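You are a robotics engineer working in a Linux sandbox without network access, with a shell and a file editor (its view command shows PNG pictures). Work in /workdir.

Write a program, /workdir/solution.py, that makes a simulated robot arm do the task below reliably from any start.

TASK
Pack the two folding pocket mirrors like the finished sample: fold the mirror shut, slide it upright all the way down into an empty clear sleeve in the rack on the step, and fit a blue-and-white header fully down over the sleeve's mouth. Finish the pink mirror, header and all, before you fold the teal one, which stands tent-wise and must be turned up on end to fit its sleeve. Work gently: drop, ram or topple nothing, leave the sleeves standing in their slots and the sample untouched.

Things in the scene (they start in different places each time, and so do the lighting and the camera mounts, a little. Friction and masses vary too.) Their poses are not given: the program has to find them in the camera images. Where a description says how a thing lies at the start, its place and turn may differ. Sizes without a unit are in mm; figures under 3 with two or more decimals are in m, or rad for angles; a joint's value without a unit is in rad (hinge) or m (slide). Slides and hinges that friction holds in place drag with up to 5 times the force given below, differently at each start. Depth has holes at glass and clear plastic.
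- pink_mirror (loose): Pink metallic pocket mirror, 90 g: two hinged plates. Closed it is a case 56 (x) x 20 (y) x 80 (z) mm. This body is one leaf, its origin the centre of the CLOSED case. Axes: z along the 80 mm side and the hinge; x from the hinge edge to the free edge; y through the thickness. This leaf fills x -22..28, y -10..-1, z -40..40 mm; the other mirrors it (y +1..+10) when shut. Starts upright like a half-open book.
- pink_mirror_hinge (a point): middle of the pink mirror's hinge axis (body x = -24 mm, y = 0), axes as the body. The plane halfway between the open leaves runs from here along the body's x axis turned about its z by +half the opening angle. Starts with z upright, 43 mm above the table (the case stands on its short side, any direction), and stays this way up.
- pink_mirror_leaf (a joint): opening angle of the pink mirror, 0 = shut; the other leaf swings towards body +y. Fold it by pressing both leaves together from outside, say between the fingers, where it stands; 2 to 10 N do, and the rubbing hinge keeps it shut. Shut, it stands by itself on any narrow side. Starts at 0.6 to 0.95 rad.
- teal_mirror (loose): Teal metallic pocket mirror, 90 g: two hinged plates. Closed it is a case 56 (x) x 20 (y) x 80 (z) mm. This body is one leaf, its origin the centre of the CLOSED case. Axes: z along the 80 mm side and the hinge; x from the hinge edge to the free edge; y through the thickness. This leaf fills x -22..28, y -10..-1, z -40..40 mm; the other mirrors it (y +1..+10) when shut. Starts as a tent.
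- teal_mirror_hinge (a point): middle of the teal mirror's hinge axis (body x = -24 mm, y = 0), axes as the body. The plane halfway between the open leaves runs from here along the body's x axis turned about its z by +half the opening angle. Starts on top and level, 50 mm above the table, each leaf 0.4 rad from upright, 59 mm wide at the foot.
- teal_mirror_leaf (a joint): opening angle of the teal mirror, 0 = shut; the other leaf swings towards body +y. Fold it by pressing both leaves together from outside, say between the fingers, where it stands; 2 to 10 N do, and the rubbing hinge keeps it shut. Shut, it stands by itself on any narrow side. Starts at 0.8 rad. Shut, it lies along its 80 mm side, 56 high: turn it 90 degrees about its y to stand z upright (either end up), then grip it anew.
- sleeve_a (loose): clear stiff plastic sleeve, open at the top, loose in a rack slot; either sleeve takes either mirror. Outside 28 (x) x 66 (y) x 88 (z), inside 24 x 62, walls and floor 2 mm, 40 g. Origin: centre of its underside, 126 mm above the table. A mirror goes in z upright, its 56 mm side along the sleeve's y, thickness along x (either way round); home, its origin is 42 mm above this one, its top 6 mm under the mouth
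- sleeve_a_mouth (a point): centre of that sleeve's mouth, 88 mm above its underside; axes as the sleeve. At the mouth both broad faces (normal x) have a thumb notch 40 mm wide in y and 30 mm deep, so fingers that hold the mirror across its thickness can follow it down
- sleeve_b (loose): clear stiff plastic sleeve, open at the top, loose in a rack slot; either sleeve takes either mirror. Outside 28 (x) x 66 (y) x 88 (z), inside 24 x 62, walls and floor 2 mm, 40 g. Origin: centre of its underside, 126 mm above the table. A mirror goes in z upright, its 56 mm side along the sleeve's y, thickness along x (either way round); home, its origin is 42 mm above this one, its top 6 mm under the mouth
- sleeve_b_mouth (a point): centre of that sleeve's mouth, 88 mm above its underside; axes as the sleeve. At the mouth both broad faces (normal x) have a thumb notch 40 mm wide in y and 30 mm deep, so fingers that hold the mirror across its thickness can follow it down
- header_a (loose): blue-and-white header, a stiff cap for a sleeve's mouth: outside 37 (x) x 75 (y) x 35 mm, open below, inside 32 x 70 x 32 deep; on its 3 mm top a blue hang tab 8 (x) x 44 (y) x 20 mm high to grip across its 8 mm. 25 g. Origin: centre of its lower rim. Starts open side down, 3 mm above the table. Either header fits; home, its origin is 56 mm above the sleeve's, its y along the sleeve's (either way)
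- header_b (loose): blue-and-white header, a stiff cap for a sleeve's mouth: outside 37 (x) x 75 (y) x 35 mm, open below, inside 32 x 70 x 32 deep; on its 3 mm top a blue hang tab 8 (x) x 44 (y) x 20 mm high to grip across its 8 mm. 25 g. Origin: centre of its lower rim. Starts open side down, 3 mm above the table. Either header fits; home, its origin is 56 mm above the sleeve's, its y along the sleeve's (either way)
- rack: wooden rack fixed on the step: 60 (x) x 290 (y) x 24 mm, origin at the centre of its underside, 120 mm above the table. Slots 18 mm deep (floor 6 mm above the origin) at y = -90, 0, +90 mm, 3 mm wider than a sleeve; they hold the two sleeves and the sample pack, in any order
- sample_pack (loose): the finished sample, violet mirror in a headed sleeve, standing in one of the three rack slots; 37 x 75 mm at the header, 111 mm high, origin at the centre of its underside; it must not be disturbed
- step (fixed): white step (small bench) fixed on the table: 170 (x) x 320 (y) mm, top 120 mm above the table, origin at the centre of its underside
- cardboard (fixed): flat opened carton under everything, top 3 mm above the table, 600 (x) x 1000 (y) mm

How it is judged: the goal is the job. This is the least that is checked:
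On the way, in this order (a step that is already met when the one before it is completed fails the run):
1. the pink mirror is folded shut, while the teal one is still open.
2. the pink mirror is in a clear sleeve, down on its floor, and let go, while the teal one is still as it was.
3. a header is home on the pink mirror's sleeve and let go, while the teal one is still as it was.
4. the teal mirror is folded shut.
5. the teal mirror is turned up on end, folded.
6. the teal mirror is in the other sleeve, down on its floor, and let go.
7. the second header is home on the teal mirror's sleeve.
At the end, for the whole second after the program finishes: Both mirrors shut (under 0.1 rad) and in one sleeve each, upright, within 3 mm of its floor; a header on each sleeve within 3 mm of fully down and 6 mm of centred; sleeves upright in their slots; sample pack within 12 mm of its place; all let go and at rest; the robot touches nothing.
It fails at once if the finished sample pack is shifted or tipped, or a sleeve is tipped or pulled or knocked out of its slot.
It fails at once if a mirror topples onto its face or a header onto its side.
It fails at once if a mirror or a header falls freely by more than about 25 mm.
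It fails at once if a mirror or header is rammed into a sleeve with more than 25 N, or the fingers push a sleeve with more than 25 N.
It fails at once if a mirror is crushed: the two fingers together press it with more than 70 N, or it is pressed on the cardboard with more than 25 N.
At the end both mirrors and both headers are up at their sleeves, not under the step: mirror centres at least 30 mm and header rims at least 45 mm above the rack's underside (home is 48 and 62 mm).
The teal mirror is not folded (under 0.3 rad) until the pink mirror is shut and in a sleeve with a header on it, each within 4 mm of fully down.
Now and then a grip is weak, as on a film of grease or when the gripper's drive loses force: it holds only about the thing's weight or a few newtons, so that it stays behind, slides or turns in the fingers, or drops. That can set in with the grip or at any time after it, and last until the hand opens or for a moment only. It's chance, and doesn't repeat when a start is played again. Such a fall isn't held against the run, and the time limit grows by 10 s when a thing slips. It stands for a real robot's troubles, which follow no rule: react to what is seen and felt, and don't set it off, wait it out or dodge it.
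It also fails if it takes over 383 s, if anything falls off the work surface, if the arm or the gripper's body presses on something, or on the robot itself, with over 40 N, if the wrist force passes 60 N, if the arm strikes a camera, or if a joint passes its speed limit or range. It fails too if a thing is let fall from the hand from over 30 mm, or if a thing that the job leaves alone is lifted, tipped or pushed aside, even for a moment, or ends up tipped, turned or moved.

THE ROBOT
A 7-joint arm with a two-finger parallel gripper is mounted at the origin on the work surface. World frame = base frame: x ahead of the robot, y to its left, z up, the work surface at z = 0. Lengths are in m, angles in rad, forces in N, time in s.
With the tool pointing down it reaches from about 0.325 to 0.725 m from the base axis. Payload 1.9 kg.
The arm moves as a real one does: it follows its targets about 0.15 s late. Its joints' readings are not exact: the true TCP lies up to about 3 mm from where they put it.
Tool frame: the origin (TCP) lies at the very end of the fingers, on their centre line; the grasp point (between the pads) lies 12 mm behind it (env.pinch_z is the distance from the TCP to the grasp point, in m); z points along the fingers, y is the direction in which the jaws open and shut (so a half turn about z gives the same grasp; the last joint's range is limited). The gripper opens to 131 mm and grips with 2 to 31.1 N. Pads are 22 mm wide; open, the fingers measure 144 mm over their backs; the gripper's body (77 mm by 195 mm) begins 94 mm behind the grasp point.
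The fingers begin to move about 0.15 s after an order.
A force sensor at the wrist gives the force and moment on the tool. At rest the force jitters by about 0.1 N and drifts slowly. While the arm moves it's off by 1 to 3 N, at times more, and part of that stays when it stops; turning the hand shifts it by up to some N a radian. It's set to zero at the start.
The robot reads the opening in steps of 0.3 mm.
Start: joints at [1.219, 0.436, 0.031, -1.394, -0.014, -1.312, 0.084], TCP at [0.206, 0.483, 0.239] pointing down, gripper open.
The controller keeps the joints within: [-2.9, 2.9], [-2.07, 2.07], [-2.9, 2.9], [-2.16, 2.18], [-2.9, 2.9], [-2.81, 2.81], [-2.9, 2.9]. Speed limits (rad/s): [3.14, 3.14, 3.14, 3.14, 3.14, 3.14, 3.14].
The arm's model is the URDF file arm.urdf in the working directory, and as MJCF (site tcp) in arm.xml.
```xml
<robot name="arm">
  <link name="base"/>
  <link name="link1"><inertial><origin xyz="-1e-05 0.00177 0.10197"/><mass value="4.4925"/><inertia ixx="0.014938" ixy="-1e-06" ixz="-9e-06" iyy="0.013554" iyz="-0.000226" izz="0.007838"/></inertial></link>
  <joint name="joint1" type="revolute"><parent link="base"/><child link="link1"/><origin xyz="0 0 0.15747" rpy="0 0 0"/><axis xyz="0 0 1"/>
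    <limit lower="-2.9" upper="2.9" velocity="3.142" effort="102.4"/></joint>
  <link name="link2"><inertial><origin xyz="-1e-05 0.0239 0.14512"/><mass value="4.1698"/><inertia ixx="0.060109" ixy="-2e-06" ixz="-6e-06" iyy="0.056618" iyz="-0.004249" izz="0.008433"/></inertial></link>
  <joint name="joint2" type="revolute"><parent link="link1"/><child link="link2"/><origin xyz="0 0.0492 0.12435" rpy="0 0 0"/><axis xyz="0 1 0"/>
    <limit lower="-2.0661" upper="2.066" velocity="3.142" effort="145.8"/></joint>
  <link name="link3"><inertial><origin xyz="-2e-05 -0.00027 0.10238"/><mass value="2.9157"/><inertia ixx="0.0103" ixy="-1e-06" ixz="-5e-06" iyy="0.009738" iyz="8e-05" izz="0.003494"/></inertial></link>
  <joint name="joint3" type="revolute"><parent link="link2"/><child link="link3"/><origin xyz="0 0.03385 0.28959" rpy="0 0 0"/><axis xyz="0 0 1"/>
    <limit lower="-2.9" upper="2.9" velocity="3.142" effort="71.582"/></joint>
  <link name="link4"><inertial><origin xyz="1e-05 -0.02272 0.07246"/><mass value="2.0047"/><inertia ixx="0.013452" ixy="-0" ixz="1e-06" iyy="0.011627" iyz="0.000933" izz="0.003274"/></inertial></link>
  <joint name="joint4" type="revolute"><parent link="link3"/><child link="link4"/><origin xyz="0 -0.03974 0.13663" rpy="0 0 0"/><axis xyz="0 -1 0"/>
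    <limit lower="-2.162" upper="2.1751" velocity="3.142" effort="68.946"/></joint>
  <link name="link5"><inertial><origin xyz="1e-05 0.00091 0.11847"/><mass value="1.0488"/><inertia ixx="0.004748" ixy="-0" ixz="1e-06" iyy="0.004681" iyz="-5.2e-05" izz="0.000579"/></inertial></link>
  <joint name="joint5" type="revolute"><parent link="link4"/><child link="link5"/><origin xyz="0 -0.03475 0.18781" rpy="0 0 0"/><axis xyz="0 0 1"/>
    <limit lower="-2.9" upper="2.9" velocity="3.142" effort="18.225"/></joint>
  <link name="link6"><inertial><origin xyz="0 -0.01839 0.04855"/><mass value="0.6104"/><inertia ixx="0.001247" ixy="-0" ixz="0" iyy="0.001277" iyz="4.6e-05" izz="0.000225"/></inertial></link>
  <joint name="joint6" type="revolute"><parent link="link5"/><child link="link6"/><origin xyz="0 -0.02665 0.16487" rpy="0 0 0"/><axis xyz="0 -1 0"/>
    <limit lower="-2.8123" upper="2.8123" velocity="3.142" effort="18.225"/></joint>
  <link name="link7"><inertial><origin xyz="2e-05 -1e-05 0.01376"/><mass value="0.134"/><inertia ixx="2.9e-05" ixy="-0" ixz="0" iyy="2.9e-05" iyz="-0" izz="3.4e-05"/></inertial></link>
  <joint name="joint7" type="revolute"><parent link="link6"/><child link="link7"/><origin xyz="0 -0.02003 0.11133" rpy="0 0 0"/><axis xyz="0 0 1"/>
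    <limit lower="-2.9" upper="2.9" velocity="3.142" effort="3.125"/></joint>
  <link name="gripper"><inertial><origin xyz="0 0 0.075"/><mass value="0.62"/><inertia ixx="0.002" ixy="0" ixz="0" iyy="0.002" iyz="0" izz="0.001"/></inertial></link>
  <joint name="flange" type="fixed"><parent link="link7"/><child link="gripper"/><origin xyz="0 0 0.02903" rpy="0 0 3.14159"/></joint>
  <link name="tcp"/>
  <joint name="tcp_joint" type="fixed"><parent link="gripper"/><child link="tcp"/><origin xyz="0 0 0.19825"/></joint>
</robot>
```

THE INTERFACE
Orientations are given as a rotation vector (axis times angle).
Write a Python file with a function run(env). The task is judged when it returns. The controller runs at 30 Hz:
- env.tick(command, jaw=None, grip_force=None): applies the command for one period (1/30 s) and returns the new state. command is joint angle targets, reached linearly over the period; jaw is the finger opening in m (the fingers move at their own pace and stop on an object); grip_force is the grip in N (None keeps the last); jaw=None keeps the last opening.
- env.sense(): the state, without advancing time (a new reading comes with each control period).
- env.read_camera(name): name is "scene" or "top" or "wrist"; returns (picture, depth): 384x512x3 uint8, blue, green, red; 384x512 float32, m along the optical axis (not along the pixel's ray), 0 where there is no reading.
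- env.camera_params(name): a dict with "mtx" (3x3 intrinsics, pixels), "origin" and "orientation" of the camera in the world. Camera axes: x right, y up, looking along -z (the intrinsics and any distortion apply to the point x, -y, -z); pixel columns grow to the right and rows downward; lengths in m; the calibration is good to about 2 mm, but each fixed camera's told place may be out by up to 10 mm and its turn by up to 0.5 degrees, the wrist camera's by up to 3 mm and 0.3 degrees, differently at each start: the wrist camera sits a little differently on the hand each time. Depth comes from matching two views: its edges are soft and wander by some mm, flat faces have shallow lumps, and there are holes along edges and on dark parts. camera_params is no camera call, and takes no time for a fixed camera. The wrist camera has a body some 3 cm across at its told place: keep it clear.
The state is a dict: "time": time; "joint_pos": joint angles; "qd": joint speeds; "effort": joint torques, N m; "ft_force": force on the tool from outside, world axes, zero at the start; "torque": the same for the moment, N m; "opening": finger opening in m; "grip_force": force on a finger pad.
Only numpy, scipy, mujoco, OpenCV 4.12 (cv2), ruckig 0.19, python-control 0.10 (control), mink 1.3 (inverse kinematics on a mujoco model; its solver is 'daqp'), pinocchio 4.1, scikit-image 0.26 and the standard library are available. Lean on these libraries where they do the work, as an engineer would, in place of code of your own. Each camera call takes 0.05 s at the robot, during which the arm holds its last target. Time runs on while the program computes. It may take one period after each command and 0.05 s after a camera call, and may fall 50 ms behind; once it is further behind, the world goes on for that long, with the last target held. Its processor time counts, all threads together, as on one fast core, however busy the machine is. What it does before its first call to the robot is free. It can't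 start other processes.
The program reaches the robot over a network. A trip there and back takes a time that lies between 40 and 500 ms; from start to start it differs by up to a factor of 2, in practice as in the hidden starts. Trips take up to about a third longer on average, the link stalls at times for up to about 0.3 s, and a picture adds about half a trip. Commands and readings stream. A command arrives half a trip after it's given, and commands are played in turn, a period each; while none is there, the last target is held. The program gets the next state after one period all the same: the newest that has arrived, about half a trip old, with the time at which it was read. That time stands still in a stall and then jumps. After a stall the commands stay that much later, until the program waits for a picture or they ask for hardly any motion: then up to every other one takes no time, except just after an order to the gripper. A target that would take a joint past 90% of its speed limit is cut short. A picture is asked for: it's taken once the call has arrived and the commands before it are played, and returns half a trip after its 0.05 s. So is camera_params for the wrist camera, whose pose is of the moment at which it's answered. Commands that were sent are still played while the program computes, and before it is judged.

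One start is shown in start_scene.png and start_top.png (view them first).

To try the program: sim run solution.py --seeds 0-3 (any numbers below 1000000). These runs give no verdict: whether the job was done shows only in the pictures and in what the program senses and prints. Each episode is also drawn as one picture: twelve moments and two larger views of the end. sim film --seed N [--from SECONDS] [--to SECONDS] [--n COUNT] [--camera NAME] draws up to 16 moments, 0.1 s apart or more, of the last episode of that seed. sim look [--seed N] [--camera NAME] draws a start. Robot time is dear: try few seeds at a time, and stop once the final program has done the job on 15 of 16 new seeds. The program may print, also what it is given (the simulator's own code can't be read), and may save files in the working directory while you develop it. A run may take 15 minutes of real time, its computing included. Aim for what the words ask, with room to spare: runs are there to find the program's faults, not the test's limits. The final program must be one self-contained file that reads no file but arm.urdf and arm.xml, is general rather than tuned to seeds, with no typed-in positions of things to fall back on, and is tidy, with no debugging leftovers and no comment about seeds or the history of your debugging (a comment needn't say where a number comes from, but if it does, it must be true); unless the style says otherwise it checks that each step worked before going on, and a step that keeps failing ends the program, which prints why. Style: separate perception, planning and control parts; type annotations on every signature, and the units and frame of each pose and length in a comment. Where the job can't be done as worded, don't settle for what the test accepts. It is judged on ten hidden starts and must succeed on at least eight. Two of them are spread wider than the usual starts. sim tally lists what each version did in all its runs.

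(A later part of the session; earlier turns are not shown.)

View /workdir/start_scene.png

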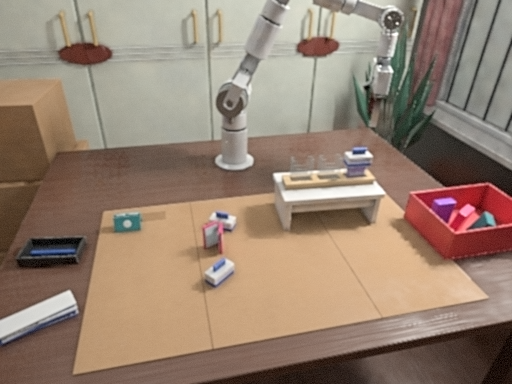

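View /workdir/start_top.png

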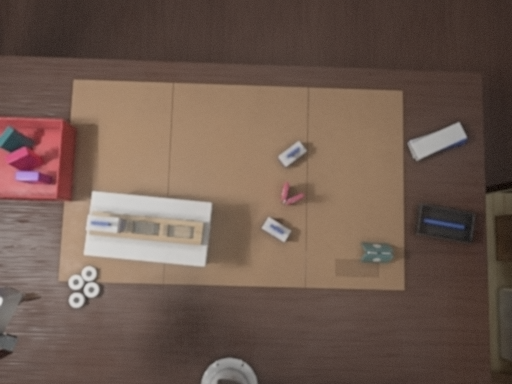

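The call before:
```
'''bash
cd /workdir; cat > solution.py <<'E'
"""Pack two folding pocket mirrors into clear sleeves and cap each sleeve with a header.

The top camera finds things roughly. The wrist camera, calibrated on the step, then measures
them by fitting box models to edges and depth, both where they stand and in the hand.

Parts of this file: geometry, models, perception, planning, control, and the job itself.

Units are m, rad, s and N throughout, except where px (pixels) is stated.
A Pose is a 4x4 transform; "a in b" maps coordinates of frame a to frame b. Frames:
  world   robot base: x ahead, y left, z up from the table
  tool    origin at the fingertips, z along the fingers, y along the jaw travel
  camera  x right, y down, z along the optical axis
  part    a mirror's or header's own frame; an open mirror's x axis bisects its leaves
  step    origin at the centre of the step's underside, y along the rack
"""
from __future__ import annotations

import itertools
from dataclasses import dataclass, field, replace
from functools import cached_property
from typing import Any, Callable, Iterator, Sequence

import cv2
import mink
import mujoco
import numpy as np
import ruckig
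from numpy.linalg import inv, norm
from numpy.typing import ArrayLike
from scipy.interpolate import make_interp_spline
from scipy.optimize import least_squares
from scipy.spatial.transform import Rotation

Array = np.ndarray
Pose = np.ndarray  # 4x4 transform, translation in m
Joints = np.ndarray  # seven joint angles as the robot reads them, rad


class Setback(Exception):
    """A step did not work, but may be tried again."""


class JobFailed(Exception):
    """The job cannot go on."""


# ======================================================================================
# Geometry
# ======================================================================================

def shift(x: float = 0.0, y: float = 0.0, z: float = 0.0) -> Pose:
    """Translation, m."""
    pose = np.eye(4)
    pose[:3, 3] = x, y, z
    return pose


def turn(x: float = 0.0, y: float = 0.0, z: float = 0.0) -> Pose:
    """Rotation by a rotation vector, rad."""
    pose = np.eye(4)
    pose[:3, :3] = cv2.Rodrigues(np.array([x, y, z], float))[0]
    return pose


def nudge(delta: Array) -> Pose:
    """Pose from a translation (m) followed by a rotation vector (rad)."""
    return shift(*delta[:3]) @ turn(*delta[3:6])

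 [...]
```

    def varied(delta: Array) -> Part:
        return replace(part, pose=pivot @ nudge(delta) @ inv(pivot) @ part.pose, measured=True,
                       angle=max(part.angle, 0.01) + delta[6] if part.is_mirror else 0.0)

    result = varied(fit([view], lambda delta: [varied(delta).faces().moved(inv(view.camera))],
                        [0.005, 0.005, 0.003, tilt, tilt, 0.15, 0.15], blockers, (7, 4, 2.5)))
    return replace(result, angle=0.0) if result.angle < SHUT else result


def resting_guesses(kind: str, points: Array, level: float) -> Iterator[Part]:
    """Ways a part could rest on a level (m, world z) so as to explain its points (m, world frame)."""
    points = points[::len(points) // 150 + 1]
    is_mirror = kind != "header"

    def placed(x: Array, stance: Pose) -> Part:
        pose = shift(x[0], x[1]) @ turn(z=x[2]) @ stance
        return Part(kind, pose, abs(x[3]) if is_mirror else 0.0).resting_on(level)

    def misfit(x: Array, stance: Pose) -> Array:
        return placed(x, stance).solid().distance(points)

    for stance in (np.eye(4), turn(y=np.pi / 2), turn(x=np.pi / 2)):
        for yaw in np.arange(6) * np.pi / 3:
            x = least_squares(misfit, [*points[:, :2].mean(0), yaw, 0.4], args=(stance,), loss="soft_l1",
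                              f_scale=0.002, x_scale=[0.01, 0.01, 0.3, 0.3], ftol=1e-2, max_nfev=10).x
            yield placed(x, stance)


def blobs(mask: Array, least: int, bridge: int) -> list[Array]:
    """Masks of the patches with at least `least` pixels, largest first; gaps of `bridge` px are joined."""
    count, labels = cv2.connectedComponents(cv2.dilate(np.uint8(mask), np.ones((bridge, bridge))))
    sizes = np.bincount(labels[mask], minlength=count)
    return [mask & (labels == label) for label in np.argsort(-sizes) if sizes[label] >= least]


def measure_part(view: View, scene: Scene, name: str) -> Part | None:
    """The named part near where it is believed to stand, or None if it is not seen there."""
    believed, blockers = scene.parts[name], scene.opaque(name)
    others = GROUND + STEP.moved(scene.step) + blockers
    patches = blobs(part_mask(view, believed.kind, others, believed.centre, 0.10), 200, 7)
    if not patches:
        return None
    mask = min(patches, key=lambda patch: norm(view.cloud[patch].mean(0)[:2] - believed.centre[:2]))

    def score(part: Part) -> float:
        return agreement(view, part, mask, blockers)

    if believed.measured:
        part = refine_part(view, believed, blockers, 0.01)
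        if score(part) > 0.8:
            return part
    points = view.cloud[mask]
    below = others.moved(shift(*-points.mean(0))).cast(np.array([[0.0, 0.0, -1.0]]))[0][0]  # m
    level = max(points[:, 2].mean() - below, FLOOR)
    guesses = sorted(resting_guesses(believed.kind, points, level), key=score)[-3:]
    part = max((refine_part(view, guess, blockers, 0.01) for guess in guesses), key=score)
    return part if score(part) > 0.6 else None


def measure_held(view: View, tool: Pose, believed: Part, others: Boxes) -> Part | None:
    """A part between the fingers, or None if it is not seen there; tool and others in world, m.

    The pads leave it free to slide along them and to swing about the jaw axis.
    """
    pivot = tool @ shift(z=-0.008)
    mask = part_mask(view, believed.kind, others, believed.centre, 0.08)

    def varied(part: Part, delta: Array) -> Part:
        return replace(part, pose=pivot @ nudge(delta) @ inv(pivot) @ part.pose)

    def refined(part: Part) -> Part:
        return varied(part, fit([view], lambda delta: [varied(part, delta).faces().moved(inv(view.camera))],
                                [0.004, 0.0007, 0.004, 0.003, 0.05, 0.004], Boxes(), (6, 3.5, 2.5)))

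    def score(part: Part) -> float:
        return agreement(view, part, mask, Boxes())

    best = refined(believed)
    if score(best) < 0.85:
        slipped = [varied(believed, np.array([0, 0, slide, 0, swing, 0]))
                   for slide in np.arange(-0.012, 0.017, 0.004) for swing in np.arange(-0.75, 0.8, 0.15)]
        best = max([best, *map(refined, sorted(slipped, key=score)[-3:])], key=score)
    return best if score(best) > 0.6 else None


def measure_step(view: View, scene: Scene) -> Pose:
    """Step in world (m) as this view has it, so that what is left of the arm's error cancels."""
    pivot = scene.step @ shift(z=STEP_TOP)

    def varied(delta: Array) -> Pose:
        return pivot @ nudge(delta) @ shift(z=-STEP_TOP)

    return varied(fit([view], lambda delta: [STEP_PLATE.moved(inv(view.camera) @ varied(delta))],
                      [0.001] * 3 + [0.002] * 3, scene.opaque(), (4, 2)))


def measure_sleeve(view: View, scene: Scene, slot: int) -> Pose:
    """Sleeve in step (m): it has some play in its slot."""
    slot_in_camera = inv(view.camera) @ measure_step(view, scene) @ SLOTS[slot]

    def varied(delta: Array) -> Pose:
        return shift(delta[0], delta[1]) @ turn(z=delta[2])

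    return SLOTS[slot] @ varied(fit([view], lambda delta: [SLEEVE.moved(slot_in_camera @ varied(delta))],
                                    [0.0015, 0.0015, 0.03], scene.opaque(), (4, 2.5), clear=True))


def calibrate(shots: Sequence[tuple[View, Joints]], scene: Scene, kinematics: Kinematics,
              mount: Pose) -> tuple[Pose, Pose, Array]:
    """From wrist views of the step: step in world (m), camera in tool (m) and joint offsets (rad)."""
    views = [view for view, _ in shots]
    rough = find_step(views[0], scene.step)

    def unpack(x: Array) -> tuple[Pose, Pose, Array]:
        return rough @ shift(x[0], x[1]) @ turn(z=x[2]), mount @ nudge(x[3:9]), x[9:]

    def model(x: Array) -> list[Boxes]:
        step, camera, offset = unpack(x)
        return [STEP_PLATE.moved(inv(kinematics.tool(joints, offset) @ camera) @ step) for _, joints in shots]

    spread = [0.01, 0.01, 0.03] + [0.003] * 3 + [0.005] * 3 + [0.002] * 7
    return unpack(fit(views, model, spread, replace(scene, step=rough).opaque(), (14, 7, 3, 2)))


def footprint(points: Array) -> tuple[Pose, Array]:
    """Smallest rectangle under points: its frame in world, x most nearly ahead, and its size; m."""
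    centre, _, degrees = cv2.minAreaRect(np.float32(points[:, :2]))
    pose = shift(*centre) @ turn(z=np.radians((degrees + 45) % 90 - 45))
    return pose, np.ptp(apply(inv(pose), points)[:, :2], axis=0)


def find_step(view: View, expected: Pose | None = None) -> Pose:
    """Rough step in world (m): the white patch of the right height and size."""
    mask = view.coloured("header") & (np.abs(view.cloud[..., 2] - STEP_TOP) < 0.012)
    if expected is not None:
        mask[mask] = STEP.moved(expected).distance(view.cloud[mask]) < 0.04
    mask = cv2.morphologyEx(np.uint8(mask), cv2.MORPH_OPEN, np.ones((3, 3))) > 0
    across_rack = int(0.08 * view.intrinsics[0, 0] / (view.camera[2, 3] - STEP_TOP))  # px
    for patch in blobs(mask, 500, across_rack):
        pose, size = footprint(view.cloud[patch])
        if np.abs(size - 2 * STEP.halves[0, :2]).max() < 0.03:
            return pose
    raise Setback("the step is not in sight")


def levelled(view: View) -> tuple[View, Boxes]:
    """The top view with its tilt and height set by the cardboard, and the space over that (m, world)."""
    mask = view.coloured("cardboard") & (np.abs(view.cloud[..., 2]) < 0.03)
    value = view.picture.max(2)
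    mask &= value > 0.8 * np.median(value[mask])
    patches = blobs(cv2.morphologyEx(np.uint8(mask), cv2.MORPH_OPEN, np.ones((3, 3))) > 0, 10000, 5)
    if not patches:
        raise Setback("the cardboard is not in sight")
    points = view.cloud[patches[0]]
    middle = points.mean(0)
    slope = np.linalg.lstsq(points[:, :2] - middle[:2], points[:, 2] - middle[2], rcond=None)[0]
    correction = shift(*middle[:2], FLOOR) @ turn(x=-slope[1], y=slope[0]) @ shift(*-middle)
    pose, size = footprint(points)
    return replace(view, camera=correction @ view.camera), block(*size, -0.3, 0.32).moved(pose)


def survey(top: View) -> Scene:
    """The fixed things, roughly, from the top camera."""
    view, cardboard = levelled(top)
    step = find_step(view)
    height = np.where(view.depth > 0, view.cloud[..., 2], 0.0)  # m, world z
    high = view.cloud[height > 0.19]
    capped = [(HEADER.moved(step @ slot @ HEADER_HOME).distance(high) < 0.008).sum() for slot in SLOTS]
    if max(capped) < 50:
        raise Setback("the sample pack is not in sight")
    beside = (height > 0.018) & (height < 0.18) & (norm(view.cloud[..., :2], axis=2) > 0.25)
    beside[beside] = ((cardboard.distance(view.cloud[beside]) > 0)
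                      & (STEP.moved(step).distance(view.cloud[beside]) > 0.02))
    clutter = Boxes()
    for patch in blobs(beside, 150, 3):
        pose, size = footprint(view.cloud[patch])
        clutter += block(*size, 0.0, np.percentile(height[patch], 98) + 0.005).moved(pose)
    return Scene(step, cardboard, clutter, int(np.argmax(capped)), list(SLOTS))


def spot_part(top: View, scene: Scene, name: str, kind: str) -> Part:
    """Rough position of the named part anywhere over the cardboard, from the top camera."""
    view, _ = levelled(top)
    view = replace(view, camera=shift(*(scene.step - find_step(view))[:3, 3]) @ view.camera)
    others = GROUND + STEP.moved(scene.step) + scene.opaque(name)
    mask = part_mask(view, kind, others, np.zeros(3), 1.0, gap=0.010 if kind == "header" else 0.004)
    mask[mask] = scene.cardboard.distance(view.cloud[mask]) < -0.01
    patches = blobs(mask, 30, 3)
    if kind == "header":
        blue = view.coloured("blue")
        patches.sort(key=lambda patch: (patch & blue).sum() < 5)
    if not patches:
        raise Setback(f"the {name} is not in sight")
    return Part(kind, shift(*view.cloud[patches[0]].mean(0)))


# ======================================================================================
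# Planning
# ======================================================================================

APPROACH = 0.06  # straight run of the fingers to and from a grasp, m, along tool z
LIFT = 0.018  # a part is lifted off and lowered onto the cardboard from this height, m
HOVER = 0.020  # gap between a part and the sleeve's mouth while they are lined up, m
FINGER_PLAY = 0.020  # the jaws open this much wider than what they go around, m


@dataclass(frozen=True)
class Grasp:
    """A way to hold a part."""

    tool: Pose  # tool in part, m
    span: float  # width that the open fingers have to go around, m
    width: float  # jaw opening once the part is held, m
    force: float  # N
    cost: float  # lower is preferred

    @property
    def opening(self) -> float:
        """Jaw opening for the approach, m."""
        return self.span + FINGER_PLAY


def grasp_poses(point: ArrayLike, jaw_yaw: float, lean: float, beyond: float) -> list[Pose]:
    """Both tools in part (m) whose fingertips pass `point` (m, part frame) by `beyond` (m).

    The fingers come down part z, leaning by `lean` (rad) about the jaw axis,
    which is part y turned by `jaw_yaw` (rad) about z.
    """
    pose = shift(*point) @ turn(z=jaw_yaw) @ turn(y=lean) @ DOWN @ shift(z=beyond)
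    return [pose, pose @ turn(z=np.pi)]


def leaf_span(mirror: Part) -> float:
    """Width of a mirror across the free edges of its leaves, m."""
    return 2 * (0.052 * np.sin(mirror.angle / 2) + 0.010 * np.cos(mirror.angle / 2))


def top_up(part: Part) -> Pose:
    """The turn of the part frame that puts z up on a mirror standing on either end."""
    return DOWN if part.pose[2, 2] < 0 else np.eye(4)


def folding_grasps(mirror: Part) -> list[Grasp]:
    """Grasps that press an upright mirror shut: low down and well out from the hinge."""
    return [Grasp(top_up(mirror) @ turn(z=skew) @ tool, leaf_span(mirror) + 0.04 * abs(skew), 0.020, 18.0,
                  abs(lean) + 10 * height + 3 * abs(skew))
            for height in (0.0, 0.015, 0.030) for lean in (0.0, -0.3, 0.3, -0.55, 0.55)
            for skew in (0.0, -0.35, 0.35)
            for tool in grasp_poses((0.006, 0.0, height), 0.0, lean, 0.012)]


def packing_grasps(part: Part) -> list[Grasp]:
    """Grasps on the top of an upright part, light enough to yield if it meets the sleeve's rim."""
    if part.is_mirror:
        return [Grasp(top_up(part) @ tool, 0.020, 0.020, 10.0, 6 * abs(lean))
                for lean in (0.0, -0.17, 0.17, -0.33, 0.33)
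                for tool in grasp_poses((0.002, 0.0, 0.033), 0.0, lean, 0.012 - 0.008 * abs(lean))]
    return [Grasp(tool, 0.008, 0.008, 9.0, 6 * abs(lean))
            for lean in (0.0, -0.17, 0.17, -0.33, 0.33)
            for tool in grasp_poses((0.0, 0.0, 0.048), np.pi / 2, lean, 0.008 - 0.008 * abs(lean))]


def turning_grasps(part: Part) -> list[Grasp]:
    """Grasps about the middle of a part, slanted so that they also work once it is upright."""
    if part.is_mirror:
        holds = [((0.003, 0.0, 0.0), 0.0, 0.012, leaf_span(part), 0.020),
                 ((0.0, 0.0, 0.0), np.pi / 2, -0.003, 0.056, 0.056)]
    else:
        holds = [((0.0, 0.0, 0.020), 0.0, 0.004, 0.075, 0.075),
                 ((0.0, 0.0, 0.020), np.pi / 2, 0.004, 0.037, 0.037)]
    ends = (np.eye(4), DOWN) if part.is_mirror else (np.eye(4),)
    return [Grasp(end @ tool, span, width, 18.0, 3 * abs(lean - np.pi / 4))
            for point, jaw_yaw, beyond, span, width in holds for end in ends
            for lean in np.radians([30, 45, 55, 65, 73]) for side in (-1, 1)
            for tool in grasp_poses(point, jaw_yaw, side * lean, beyond)]


class Planner:
    """Chooses grasps, viewpoints and paths that are in reach and keep clear of the scene."""

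    ARM_RADIUS = 0.065  # m
    CAMERA = box((0.030, -0.045, -0.200), (0.102, 0.0, -0.157))  # with its bracket, m, tool frame

    def __init__(self, kinematics: Kinematics, scene: Scene) -> None:
        self.kinematics = kinematics
        self.scene = scene

    def clearance(self, path: Sequence[Joints], carried: Boxes, without: str = "") -> float:
        """Least distance (m) from the scene of the arm and what it carries (m, tool frame)."""
        obstacles = self.scene.obstacles(without)
        skin = (carried + self.CAMERA).skin(0.012)
        least = np.inf
        for joints in path:
            least = min(least, obstacles.distance(apply(self.kinematics.tool(joints), skin)).min(),
                        obstacles.distance(self.kinematics.spine(joints)).min() - self.ARM_RADIUS)
        return float(least)

    def line(self, start: Joints, goal: Pose) -> list[Joints] | None:
        """Joint path that takes the tool straight to `goal` (tool in world, m), if there is one."""
        origin = self.kinematics.tool(start)
        between = inv(origin) @ goal
        delta = np.r_[between[:3, 3], Rotation.from_matrix(between[:3, :3]).as_rotvec()]
        count = int(max(norm(delta[:3]) / 0.012, norm(delta[3:]) / 0.06)) + 1
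        path = [start]
        for share in np.arange(1, count + 1) / count:
            joints = self.kinematics.solve(origin @ nudge(share * delta), path[-1])
            if joints is None:
                return None
            path.append(joints)
        return path

    def route(self, start: Joints, goal: Joints, carried: Boxes, without: str = "") -> list[list[Joints]]:
        """Legs up, across and down, as low as is safe for what is carried (m, tool frame)."""
        ends = [self.kinematics.tool(joints) for joints in (start, goal)]
        needed = min(0.014, self.clearance([start, goal], carried, without) - 0.004)  # m
        for height in np.arange(min(end[2, 3] for end in ends), 0.42, 0.02):  # m, world z
            up, down = (self.line(joints, shift(z=max(height - end[2, 3], 0.0)) @ end)
                        for joints, end in zip((start, goal), ends))
            if up is None or down is None:
                break
            across = list(np.linspace(up[-1], down[-1], 25))
            if all(self.clearance(across[n::4], carried, without) > needed for n in range(4)):
                return [up, across, down[::-1]]
        raise Setback("there is no clear path for the arm")

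    def viewpoint(self, start: Joints, target: Array, mount: Pose, opening: float,
                  yaws: Sequence[float]) -> Joints:
        """Joints that put the camera (`mount`: in tool, m) close above a point (m, world frame).

        `yaws` (rad, about world z) are the hand's allowed headings, `opening` (m) its jaw opening.
        """
        for height, lean in itertools.product(np.arange(0.085, 0.28, 0.03), (0.0, 0.25)):
            tools = [shift(*target) @ turn(z=yaw) @ turn(y=-lean) @ DOWN @ shift(*-mount[:2, 3], -height)
                     for yaw in yaws]
            options = [joints for joints in map(self.kinematics.solve, tools) if joints is not None]
            for joints in sorted(options, key=lambda option: norm(option - start)):
                if self.clearance([joints], hand_solid(opening)) > 0.018:
                    return joints
        raise Setback("there is no place to look from")

    def calibration_poses(self) -> list[Joints]:
        """Well-spread hand poses from which the wrist camera sees the step."""
        centre = self.scene.step[:2, 3]  # m, world frame
        above = shift(*centre * np.clip(norm(centre), 0.45, 0.60) / norm(centre), 0.31)
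        above[:3, :3] = self.scene.step[:3, :3]
        tools = [above @ turn(z=yaw) @ shift(x=-0.01) @ turn(y=lean) @ DOWN
                 for yaw, lean in ((np.pi / 2, 0.0), (np.pi / 2, -0.4), (0.0, -0.2), (-np.pi / 2, -0.4),
                                   (-np.pi / 2, 0.0))]
        return [joints for joints in map(self.kinematics.solve, tools) if joints is not None]

    def access(self, tool: Pose, opening: float, name: str) -> tuple[Joints, float] | None:
        """Joints at a grasp of the named part (tool in world, m), and the room on the way in (m)."""
        if tool[2, 2] > -0.25:
            return None
        joints = self.kinematics.solve(tool)
        if joints is None:
            return None
        path = [joints] + [self.kinematics.solve(pose, joints) for pose in (
            tool @ shift(z=-APPROACH / 2), tool @ shift(z=-APPROACH), shift(z=APPROACH) @ tool)]
        if any(step is None for step in path):
            return None
        room = self.clearance(path[:3], hand_solid(opening), name)
        return (joints, room) if room > 0.002 else None

    def ranked(self, start: Joints, name: str, grasps: Sequence[Grasp]) -> list[tuple[Grasp, Joints]]:
        """The grasps of the named part that can be reached, with their joints, best first."""
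        rated = []
        for grasp in grasps:
            way = self.access(self.scene.parts[name].pose @ grasp.tool, grasp.opening, name)
            if way is not None:
                joints, room = way
                cost = grasp.cost + 400 * max(0.008 - room, 0.0) + 0.15 * norm(joints - start)
                rated.append((cost, grasp, joints))
        return [(grasp, joints) for _, grasp, joints in sorted(rated, key=lambda entry: entry[0])]

    def folding(self, start: Joints, name: str) -> Grasp:
        """The grasp that folds an upright mirror."""
        for grasp, _ in self.ranked(start, name, folding_grasps(self.scene.parts[name])):
            return grasp
        raise Setback(f"the hand has no room to fold the {name}")

    def packing(self, start: Joints, name: str, slot: int) -> tuple[Grasp, Pose]:
        """A grasp that takes an upright part to a sleeve, and which way round (a turn about part z)."""
        part = self.scene.parts[name]
        home = part.home(self.scene.sleeve(slot))
        for grasp, pick in self.ranked(start, name, packing_grasps(part)):
            options = []
            for way_round in (top_up(part), turn(z=np.pi) @ top_up(part)):
                tool = home @ way_round @ grasp.tool
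                high = self.kinematics.solve(shift(z=stroke(part) + 0.055) @ tool)
                if high is not None and self.kinematics.solve(tool, high) is not None:
                    options.append((norm(high - pick), way_round))
            if options:
                return grasp, min(options, key=lambda option: option[0])[1]
        raise Setback(f"no grasp takes the {name} to its sleeve")

    def free_spots(self, name: str) -> list[Array]:
        """Roomy places on the cardboard (x, y in m, world frame), nearest to the named part first."""
        here = self.scene.parts[name].centre[:2]
        spots = here + np.mgrid[-0.4:0.41:0.04, -0.8:0.81:0.04].reshape(2, -1).T
        probes = np.c_[spots, np.full(len(spots), 0.03)]
        things = STEP.moved(self.scene.step) + self.scene.clutter
        radius = norm(spots, axis=1)
        spots = spots[(radius > 0.40) & (radius < 0.62) & (self.scene.cardboard.distance(probes) < -0.07)
                      & (things.distance(probes) > 0.12) & (self.scene.opaque(name).distance(probes) > 0.075)]
        return sorted(spots, key=lambda spot: norm(spot - here))

    def turning(self, start: Joints, name: str) -> tuple[Grasp, Pose]:
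        """A grasp that stands a lying part up, and where it will stand (part in world, m)."""
        part = self.scene.parts[name]
        for grasp, pick in self.ranked(start, name, turning_grasps(part)):
            end = DOWN if grasp.tool[2, 2] > 0 else np.eye(4)
            for spot in self.free_spots(name)[:40:8]:
                options = []
                for yaw in np.arange(12) * np.pi / 6:
                    goal = Part(part.kind, shift(*spot) @ turn(z=yaw) @ end).resting_on(FLOOR).pose
                    way = self.access(goal @ grasp.tool, grasp.width + FINGER_PLAY, name)
                    if way is not None and way[1] > 0.006:
                        options.append((norm(way[0] - pick), goal))
                if options:
                    return grasp, min(options, key=lambda option: option[0])[1]
        raise Setback(f"no grasp stands the {name} up")


def stroke(part: Part) -> float:
    """How far a part travels down from meeting the sleeve's mouth to being home, m."""
    return MOUTH - Part(part.kind, part.home(np.eye(4))).lowest()


# ======================================================================================
# Control
# ======================================================================================

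PERIOD = 1 / 30  # s
FAST, CAREFUL, SLIDE, CREEP = 0.35, 0.10, 0.035, 0.010  # tool speeds, m/s


class Robot:
    """Moves the arm and the jaws, and takes pictures."""

    JOINT_SPEED = 1.3  # rad/s while the tool goes FAST
    CONTACT = 4.5  # rise in the upward wrist force that means contact, N

    def __init__(self, env: Any, kinematics: Kinematics) -> None:
        self.env = env
        self.kinematics = kinematics
        self.state: dict[str, Any] = env.sense()
        self.target: Joints = np.array(self.state["joint_pos"])
        self.settle()
        told = env.camera_params("wrist")
        self.intrinsics: Array = np.array(told["mtx"])  # wrist camera, px
        self.mount: Pose = inv(self.tool) @ self.camera_pose(told)  # wrist camera in tool, m

    @staticmethod
    def camera_pose(told: dict[str, Any]) -> Pose:
        """Camera in world (m) from the parameters that the robot reports."""
        return shift(*told["origin"]) @ turn(*told["orientation"]) @ turn(x=np.pi)

    @property
    def joints(self) -> Joints:
        return np.array(self.state["joint_pos"])

    @property
    def tool(self) -> Pose:
        """Tool in world by the latest reading, m."""
        return self.kinematics.tool(self.joints)

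    @property
    def opening(self) -> float:
        """Jaw opening by the latest reading, m."""
        return float(self.state["opening"])

    def tick(self, jaw: float | None = None, force: float | None = None) -> None:
        """Send the joint target, and maybe a jaw opening (m) and grip (N), for one period."""
        self.state = self.env.tick(self.target, jaw=jaw, grip_force=force)

    def settle(self) -> None:
        """Hold the target until the readings show the arm at rest on it."""
        for _ in range(45):
            self.tick()
            if np.abs(self.joints - self.target).max() < 4e-4 and np.abs(self.state["qd"]).max() < 0.01:
                return

    def timed(self, path: Sequence[Joints], speed: float) -> Array:
        """One joint target per period along a path, jerk-limited, with the tool below `speed` (m/s)."""
        places = np.array([self.kinematics.tool(joints)[:3, 3] for joints in path])
        lengths = np.maximum(norm(np.diff(places, axis=0), axis=1),
                             np.abs(np.diff(path, axis=0)).max(1) * FAST / self.JOINT_SPEED)
        marks = np.r_[0.0, np.cumsum(lengths + 1e-9)]  # m
        request, profile = ruckig.InputParameter(1), ruckig.Trajectory(1)
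        request.target_position = [marks[-1]]
        request.max_velocity, request.max_acceleration, request.max_jerk = [speed], [0.8], [5.0]
        ruckig.Ruckig(1).calculate(request, profile)
        times = np.arange(PERIOD, profile.duration + PERIOD, PERIOD)
        progress = [profile.at_time(min(time, profile.duration))[0][0] for time in times]
        return make_interp_spline(marks, np.array(path), k=1)(progress)

    def follow(self, path: Sequence[Joints], speed: float) -> None:
        """Run along a joint path at up to `speed` (m/s)."""
        for self.target in self.timed(path, speed):
            self.tick()

    def feel_along(self, legs: Sequence[tuple[Sequence[Joints], float]]) -> bool:
        """Run along (path, speed in m/s) legs; on contact, return to where it began and give False."""
        unloaded = self.state["ft_force"][2]  # N, world z
        targets = np.vstack([self.timed(path, speed) for path, speed in legs])
        for count in range(len(targets) + 30):
            self.target = targets[min(count, len(targets) - 1)]
            self.tick()
            if self.state["ft_force"][2] - unloaded > self.CONTACT:
                self.follow([self.target, self.joints], CAREFUL)
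                return False
            if count >= len(targets) and np.abs(self.joints - self.target).max() < 4e-4:
                break
        return True

    def move_jaws(self, opening: float, speed: float, force: float | None = None) -> None:
        """Ramp the jaws to an opening (m) at `speed` (m/s) and wait until they stand still."""
        for jaw in np.linspace(self.opening, opening, int(abs(opening - self.opening) / speed / PERIOD) + 2):
            self.tick(jaw, force)
        last, since = self.opening, self.state["time"]
        while abs(self.opening - opening) > 0.001 and self.state["time"] - since < 0.35:
            self.tick()
            if abs(self.opening - last) > 0.0004:
                last, since = self.opening, self.state["time"]

    def wrist_view(self) -> View:
        """A picture from the wrist camera with the arm at rest."""
        self.settle()
        picture, depth = self.env.read_camera("wrist")
        self.state = self.env.sense()
        return View(picture, depth, self.intrinsics, self.tool @ self.mount,
                    hand_solid(self.opening).moved(inv(self.mount)))

    def top_view(self) -> View:
        """A picture from the fixed camera overhead."""
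        picture, depth = self.env.read_camera("top")
        told = self.env.camera_params("top")
        return View(picture, depth, np.array(told["mtx"]), self.camera_pose(told))


# ======================================================================================
# The job
# ======================================================================================

class Job:
    """Packs the mirrors. Every action is chosen from a fresh look, which also checks the last one."""

    KINDS = {"pink mirror": "pink", "teal mirror": "teal", "first header": "header", "second header": "header"}
    ROUNDS = 9  # looks at one part before giving up
    LOOK_OPENING = 0.07  # jaw opening that keeps the fingers out of the picture's middle, m

    def __init__(self, env: Any) -> None:
        self.kinematics = Kinematics()
        self.robot = Robot(env, self.kinematics)
        self.parked = self.robot.target.copy()  # out of the top camera's way
        self.scene = self.first_look()
        self.planner = Planner(self.kinematics, self.scene)

    def report(self, text: str) -> None:
        print(f"[{self.robot.state['time']:5.1f} s] {text}")

    def carry_out(self) -> None:
        self.calibrate()
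        for name in self.KINDS:
            self.look_at(name)
        slots = sorted(set(range(len(SLOTS))) - {self.scene.sample}, reverse=True)
        for slot, names in zip(slots, (("pink mirror", "first header"), ("teal mirror", "second header"))):
            self.look_at_sleeve(slot)
            for name in names:
                self.bring_home(name, slot)
        self.report("both mirrors are packed")

    def bring_home(self, name: str, slot: int) -> None:
        """Do whatever the named part needs next, until it is seen to be home at its sleeve."""
        trouble = "it does not stay as it is put"
        for _ in range(self.ROUNDS):
            try:
                part = self.look_at(name)
                if self.is_home(part, slot):
                    self.report(f"the {name} is home")
                    return
                if not part.is_upright:
                    self.stand_up(name)
                elif part.angle > 0:
                    self.fold(name)
                else:
                    self.pack(name, slot)
            except Setback as setback:
                trouble = str(setback)
                self.report(trouble)
        raise JobFailed(f"the {name} could not be packed: {trouble}")

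    def is_home(self, part: Part, slot: int) -> bool:
        offset = part.pose[:3, 3] - part.home(self.scene.sleeve(slot))[:3, 3]  # m, world frame
        return part.is_upright and norm(offset[:2]) < 0.008 and abs(offset[2]) < 0.0025

    # ---- looking ----

    def first_look(self) -> Scene:
        top = self.robot.top_view()
        scene = survey(top)
        for name, kind in self.KINDS.items():
            scene.parts[name] = spot_part(top, scene, name, kind)
        return scene

    def calibrate(self) -> None:
        shots = []
        for joints in self.planner.calibration_poses():
            self.travel(joints)
            shots.append((self.robot.wrist_view(), self.robot.joints))
        self.scene.step, self.robot.mount, self.kinematics.offset = calibrate(
            shots, self.scene, self.kinematics, self.robot.mount)

    def view_of(self, target: Array) -> View:
        """A wrist picture from above a point (m, world frame)."""
        tool = self.robot.tool
        yaws = np.arctan2(tool[0, 1], -tool[1, 1]) + np.arange(8) * np.pi / 4
        self.travel(self.planner.viewpoint(self.robot.target, target, self.robot.mount, self.robot.opening, yaws))
        return self.robot.wrist_view()

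    def look_at_sleeve(self, slot: int) -> None:
        view = self.view_of((self.scene.sleeve(slot) @ MIRROR_HOME)[:3, 3])
        self.scene.sleeves[slot] = measure_sleeve(view, self.scene, slot)

    def look_at(self, name: str) -> Part:
        """Measure the named part; if it is not where it should be, search from the top camera."""
        view = self.view_of(self.scene.parts[name].centre)
        part = measure_part(view, self.scene, name)
        if part is None:
            self.travel(self.parked)
            self.robot.settle()
            self.scene.parts[name] = spot_part(self.robot.top_view(), self.scene, name, self.KINDS[name])
            raise Setback(f"the {name} was not where it was expected")
        self.scene.parts[name] = part
        for slot in range(len(SLOTS)):
            if part.is_mirror and self.is_home(part, slot):
                self.scene.sleeves[slot] = measure_sleeve(view, self.scene, slot)
        return part

    def look_in_hand(self, name: str, held: Pose) -> tuple[Pose, View]:
        """Measure the named part in tool (m), given where it was last."""
        view = self.robot.wrist_view()
        tool = self.robot.tool
        believed = replace(self.scene.parts[name], pose=tool @ held)
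        self.scene.parts[name] = believed
        part = measure_held(view, tool, believed, self.scene.obstacles(name))
        if part is None:
            self.robot.move_jaws(self.robot.opening + FINGER_PLAY, 0.1)
            raise Setback(f"the {name} is not in the hand")
        self.scene.parts[name] = part
        return inv(tool) @ part.pose, view

    # ---- moving ----

    def travel(self, goal: Joints, name: str = "") -> None:
        """Go to `goal` around the scene, with the named part in the hand, if any."""
        carried = hand_solid(self.robot.opening)
        if name:
            carried += self.scene.parts[name].solid().moved(inv(self.robot.tool))
        for leg in self.planner.route(self.robot.target, goal, carried, name):
            self.robot.follow(leg, FAST)

    def reachable(self, tool: Pose) -> Joints:
        joints = self.kinematics.solve(tool)
        if joints is None:
            raise Setback("a pose is out of reach")
        return joints

    def straight(self, start: Joints, tool: Pose) -> list[Joints]:
        path = self.planner.line(start, tool)
        if path is None:
            raise Setback("a straight move is out of reach")
        return path

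    def move(self, tool: Pose, speed: float) -> None:
        self.robot.follow(self.straight(self.robot.target, tool), speed)

    def feel(self, stages: Sequence[tuple[Pose, float]]) -> bool:
        """Move through (tool in world in m, speed in m/s) stages; False if contact cuts that short."""
        legs, start = [], self.robot.target
        for tool, speed in stages:
            legs.append((self.straight(start, tool), speed))
            start = legs[-1][0][-1]
        return self.robot.feel_along(legs)

    # ---- handling ----

    def grip(self, name: str, grasp: Grasp) -> Pose:
        """Close the fingers on the named part, which folds a mirror; gives the part in tool (m)."""
        part = self.scene.parts[name]
        tool = part.pose @ grasp.tool
        self.travel(self.straight(self.reachable(tool), tool @ shift(z=-APPROACH))[-1])
        self.robot.move_jaws(grasp.opening, 0.2)
        self.robot.settle()
        if not self.feel([(tool, 0.06)]):
            self.move(tool @ shift(z=-APPROACH), CAREFUL)
            raise Setback(f"the fingers met something on the way to the {name}")
        self.robot.move_jaws(max(grasp.width - 0.012, 0.0), 0.04, grasp.force)
        if abs(self.robot.opening - grasp.width) > 0.003:
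            opening = self.robot.opening
            self.release()
            raise Setback(f"the jaws stopped at {1000 * opening:.0f} mm on the {name}")
        self.scene.parts[name] = replace(part, angle=0.0)
        return inv(grasp.tool)

    def release(self) -> None:
        """Open the fingers and draw them back."""
        self.robot.move_jaws(self.robot.opening + FINGER_PLAY, 0.04)
        self.move(self.kinematics.tool(self.robot.target) @ shift(z=-APPROACH), CAREFUL)

    def pick_up(self, name: str, grasp: Grasp) -> Pose:
        """Grip the named part and lift it just clear; gives the part in tool (m) as seen."""
        held = self.grip(name, grasp)
        self.move(shift(z=LIFT) @ self.robot.tool, CAREFUL)
        return self.look_in_hand(name, held)[0]

    def fold(self, name: str) -> None:
        self.report(f"folding the {name}")
        self.grip(name, self.planner.folding(self.robot.target, name))
        self.release()

    def stand_up(self, name: str) -> None:
        self.report(f"standing the {name} up")
        grasp, goal = self.planner.turning(self.robot.target, name)
        held = self.pick_up(name, grasp)
        self.travel(self.reachable(shift(z=LIFT) @ goal @ inv(held)), name)
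        held, _ = self.look_in_hand(name, held)
        tool = goal @ inv(held)
        self.feel([(shift(z=0.004) @ tool, SLIDE), (shift(z=-0.0005) @ tool, CREEP)])
        self.scene.parts[name] = replace(self.scene.parts[name], pose=goal)
        self.release()

    def pack(self, name: str, slot: int) -> None:
        self.report(f"taking the {name} to its sleeve")
        part = self.scene.parts[name]
        grasp, way_round = self.planner.packing(self.robot.target, name, slot)
        held = self.pick_up(name, grasp)
        home = part.home(self.scene.sleeve(slot)) @ way_round
        self.travel(self.reachable(shift(z=stroke(part) + HOVER) @ home @ inv(held)), name)
        held, view = self.look_in_hand(name, held)
        home = part.home(measure_step(view, self.scene) @ self.scene.sleeves[slot]) @ way_round
        tool = home @ inv(held)
        ok = self.feel([(shift(z=stroke(part) + 0.004) @ tool, CAREFUL), (shift(z=stroke(part) - 0.005) @ tool, CREEP),
                        (shift(z=0.004) @ tool, SLIDE), (tool, CREEP)])
        self.report(f"in {ok}")
        self.scene.parts[name] = replace(part, pose=home)
        self.release()


def run(env: Any) -> None:
    """Do the job, or print why it had to stop."""
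    cv2.setNumThreads(1)
    try:
        Job(env).carry_out()
    except (JobFailed, Setback) as reason:
        print(f"Stopped: {reason}")
E
cat > dev/wrap_tail.py <<'E'

# ---------------- development logging ----------------
import pickle as _pk, traceback as _tb, time as _tm
_LOG=dict(ticks=[],calls=[],views=[]); _ENV=[None]; _JOB=[None]
def _now(): return _ENV[0].sense()['time']
def _f(P): return np.r_[P[:3,3]*1000, np.degrees(Rotation.from_matrix(P[:3,:3]).as_euler('xyz'))].round(1).tolist()
class _Proxy:
    def __init__(s,e): s.e=e
    def __getattr__(s,k): return getattr(s.e,k)
    def tick(s,q,jaw=None,grip_force=None):
        st=s.e.tick(q,jaw=jaw,grip_force=grip_force); _LOG['ticks'].append((np.array(q),jaw,grip_force,st)); return st
_last=[0,0]
_ag=agreement
def agreement(*a):
    r=_ag(*a); _last[0]=r; _last[1]+=1; return r
def _plain(o):
    import dataclasses
    if dataclasses.is_dataclass(o): return ('DC',type(o).__name__,{f.name:_plain(getattr(o,f.name)) for f in dataclasses.fields(o)})
    if isinstance(o,(list,tuple)): return type(o)(_plain(x) for x in o)
    if isinstance(o,dict): return {k:_plain(v) for k,v in o.items()}
    if isinstance(o,Kinematics): return None
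    return o
def _wrap(n):
    g=globals()[n]
    def w(*a):
        rec=[n,_now(),_plain(a),None]; _LOG['calls'].append(rec); _last[1]=0
        t=_tm.process_time(); r=g(*a); t=_tm.process_time()-t; rec[3]=_plain(r)
        if r is None: s='None sc %.2f'%_last[0]
        elif n=='measure_part': s=f'{a[2]} {_f(r.pose)} a={r.angle:.2f} sc {_last[0]:.2f} n{_last[1]}'
        elif n=='measure_held': s=f'd {_f(inv(a[1])@r.pose@inv(a[2].pose)@a[1])} sc {_last[0]:.2f} n{_last[1]} open {_ENV[0].sense()["opening"]*1000:.1f} F {_ENV[0].sense()["grip_force"]:.1f}'
        elif n=='measure_step': s=_f(inv(a[1].step@shift(z=.2))@r@shift(z=.2))
        elif n=='measure_sleeve': s=_f(inv(SLOTS[a[2]])@r)
        elif n=='calibrate': s=f'{_f(r[0])} mount {_f(inv(a[3])@r[1])} off {(r[2]*1000).round(1)} views {len(a[0])} sample {a[1].sample}'
        elif n=='spot_part': s=f'{a[2]} {_f(r.pose)[:3]}'
        else: s=''
        _say(f'   {rec[1]:.1f} {n} ({t:.2f}s) {s}',False); return r
    globals()[n]=w
_TXT=[]; _print=print
def _say(s,loud=True):
    _TXT.append(s)
    if loud: _print(s)
print=_say
for _n in 'measure_part measure_held measure_step measure_sleeve calibrate spot_part survey'.split(): _wrap(_n)
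_run=run
def run(env):
    import warnings; warnings.simplefilter('ignore')
    _ENV[0]=env; tag='%05d'%(env.camera_params('top')['origin'][0]*1e7%1e5)
    try: _run(_Proxy(env))
    except Exception: _say(_tb.format_exc())
    finally:
        _print('log',tag); open(f'/workdir/data/{tag}.txt','w').write('\n'.join(_TXT)+'\n'); _pk.dump(_LOG,open(f'/workdir/data/{tag}.pkl','wb'))
E
cat > dev/go.sh <<'E'
cd /workdir; cat solution.py dev/wrap_tail.py > logged.py; sim run logged.py --seeds $1
E
cat > dev/lib.py <<'E'
import sys,pickle,warnings; sys.path.insert(0,'/workdir'); warnings.simplefilter('ignore')
import solution as S
from solution import *
def un(o):
    if isinstance(o,tuple) and len(o)==3 and isinstance(o[0],str) and o[0]=='DC': return getattr(S,o[1])(**{k:un(v) for k,v in o[2].items()})
    if isinstance(o,(list,tuple)): return type(o)(un(x) for x in o)
    if isinstance(o,dict): return {k:un(v) for k,v in o.items()}
    return o
def load(tag):
    L=pickle.load(open(f'/workdir/data/{tag}.pkl','rb')); L['calls']=un(L['calls']); return L
def f(P): return np.r_[P[:3,3]*1000, np.degrees(Rotation.from_matrix(P[:3,:3]).as_euler('xyz'))].round(1).tolist()
def draw(view,solid,c=None,h=80,k=3):
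    im=cv2.resize(view.picture,None,fx=k,fy=k,interpolation=cv2.INTER_CUBIC)
    if solid is not None:
        s=solid.moved(inv(view.camera)); i,u,n=visible_edges(view,s,view.hand); px=view.project(s.at(i,u))
        for p in px: cv2.circle(im,tuple((p*k+(k-1)/2).round().astype(int)),1,(0,255,0),-1)
        c=view.project(s.poses[:,:3,3]).mean(0)
    else: return cv2.resize(view.picture,(2*h*k,2*h*k))
    return cv2.getRectSubPix(im,(2*h*k,2*h*k),tuple(map(float,(c*k).round())))
def sheet(ims,path,n=4):
    ims=ims+[ims[0]*0]*(-len(ims)%n); cv2.imwrite(path,np.vstack([np.hstack(ims[i:i+n]) for i in range(0,len(ims),n)]))
E
cat > dev/off1.py <<'E'
from lib import *
import glob,time
ims=[]
for fn in sorted(glob.glob('data/ex_*.pkl')):
    o=pickle.load(open(fn,'rb')); K=Kinematics()
    V=[View(v[1],v[2],v[3]['mtx'],Robot.camera_pose(v[3])) for v in o]; Q=[v[4]['joint_pos'] for v in o]
    t=time.time(); sc=survey(V[0]); print(f(sc.step),sc.sample,sc.cardboard.halves,f(sc.cardboard.poses[0]),np.c_[sc.clutter.poses[:,:3,3],sc.clutter.halves].round(3))
    for n,k in Job.KINDS.items(): sc.parts[n]=spot_part(V[0],sc,n,k); print(n,f(sc.parts[n].pose))
    print(time.time()-t)
    m=inv(K.tool(Q[3]))@V[3].camera
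    for v in V[2:]: v.hand=hand_solid(.131).moved(inv(m))
    t=time.time(); sc.step,m2,K.offset=calibrate(list(zip(V[3:9],Q[3:9])),sc,K,m); print(time.time()-t,f(sc.step),f(inv(m)@m2),K.offset.round(4))
    V=[replace(v,camera=K.tool(q)@m2) for v,q in zip(V,Q)]
    for v in V[3:9]:
        print(f(inv(sc.step@shift(z=.2))@measure_step(v,sc)@shift(z=.2)),[np.array(f(inv(SLOTS[s])@measure_sleeve(v,sc,s)))[[0,1,5]] for s in range(3) if s!=sc.sample])
    for v in V[9:]:
        n=min(sc.parts,key=lambda n:norm(sc.parts[n].centre[:2]-v.camera[:2,3])); t=time.time(); p=measure_part(v,sc,n); print(n,time.time()-t,p and (f(p.pose),p.angle)); ims.append(draw(v,p and p.faces()))
        if p: sc.parts[n]=p
    P=Planner(K,sc); print(np.round(P.calibration_poses(),2))
    t=time.time(); print(P.folding(Q[-1],'pink mirror').cost,time.time()-t); g,goal=P.turning(Q[-1],'teal mirror'); print(g.cost,f(goal),time.time()-t)
sheet(ims,'pics/a.png',3)
E
OMP_NUM_THREADS=1 python3 dev/off1.py
```

```text
[604.2, 280.6, 0.0, 0.0, 0.0, -4.9] 2 [[0.30433292 0.50636601 0.31      ]] [583.1, 3.1, 10.0, 0.0, 0.0, -0.6] [[ 0.635  0.603  0.049  0.132  0.095  0.049]
 [ 0.719 -0.604  0.023  0.033  0.085  0.023]]
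pink mirror [615.0, 489.1, 80.4, 0.0, 0.0, 0.0]
teal mirror [497.8, -35.7, 40.2, 0.0, 0.0, 0.0]
first header [635.6, -63.5, 35.1, 0.0, 0.0, 0.0]
second header [537.5, -230.4, 31.3, 0.0, 0.0, 0.0]
0.4447014331817627
0.4352438449859619 [600.3, 282.6, 0.0, 0.0, 0.0, -4.7] [-1.6, 3.3, -2.6, -0.0, -0.0, 0.0] [ 0.     -0.0006 -0.0011  0.0001 -0.0011 -0.0004  0.    ]
[0.0, -0.0, 0.1, 0.0, 0.0, -0.0] [array([-0.3, -0.1,  0.6]), array([-0.3, -1.1,  0. ])]
[-0.0, 0.0, 0.1, 0.0, 0.0, -0.0] [array([-0.5,  0.1,  0.5]), array([ 0. , -1.3,  0. ])]
[0.0, -0.0, 0.0, 0.0, 0.0, -0.0] [array([-0.9, -1.1,  0.3]), array([-1. , -0.8,  0.2])]
[-0.1, -0.1, -0.1, 0.0, 0.0, 0.0] [array([-0.1, -0.5,  0.1]), array([-0.3,  0.1, -0.1])]
[-0.0, -0.1, -0.2, 0.0, 0.0, 0.0] [array([-0.2, -0.6,  0.1]), array([-0.3,  0.1, -0.3])]
[0.0, 0.1, -0.1, 0.0, 0.0, 0.0] [array([-0.1, -0.8,  0. ]), array([ 0. , -0.8, -0.2])]
second header 0.45729970932006836 ([542.7, -228.4, 3.1, 0.2, 0.2, -50.7], 0.0)
teal mirror 0.7307889461517334 ([502.8, -44.0, 24.4, -96.8, 89.9, 91.9], np.float64(0.8250882397978174))
first header 0.5384294986724854 ([636.9, -59.7, 3.1, 0.0, 0.1, 17.0], 0.0)
[[ 0.49  0.6   0.   -0.92  0.   -1.61 -1.  ]
 [ 0.28  0.47  0.   -1.17  0.38 -1.37 -1.26]
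 [ 0.58  0.44  0.   -1.22 -0.13 -1.32  0.69]
 [ 0.67  0.91  0.   -0.48 -0.32 -2.02  2.23]
 [ 0.52  0.63  0.   -0.87  0.   -1.64  2.17]]
Traceback (most recent call last):
  File "/workdir/dev/off1.py", line 20, in <module>
    t=time.time(); print(P.folding(Q[-1],'pink mirror').cost,time.time()-t); g,goal=P.turning(Q[-1],'teal mirror'); print(g.cost,f(goal),time.time()-t)
                         ~~~~~~~~~^^^^^^^^^^^^^^^^^^^^^
  File "/workdir/solution.py", line 885, in folding
    raise Setback(f"the hand has no room to fold the {name}")
solution.Setback: the hand has no room to fold the pink mirror
```

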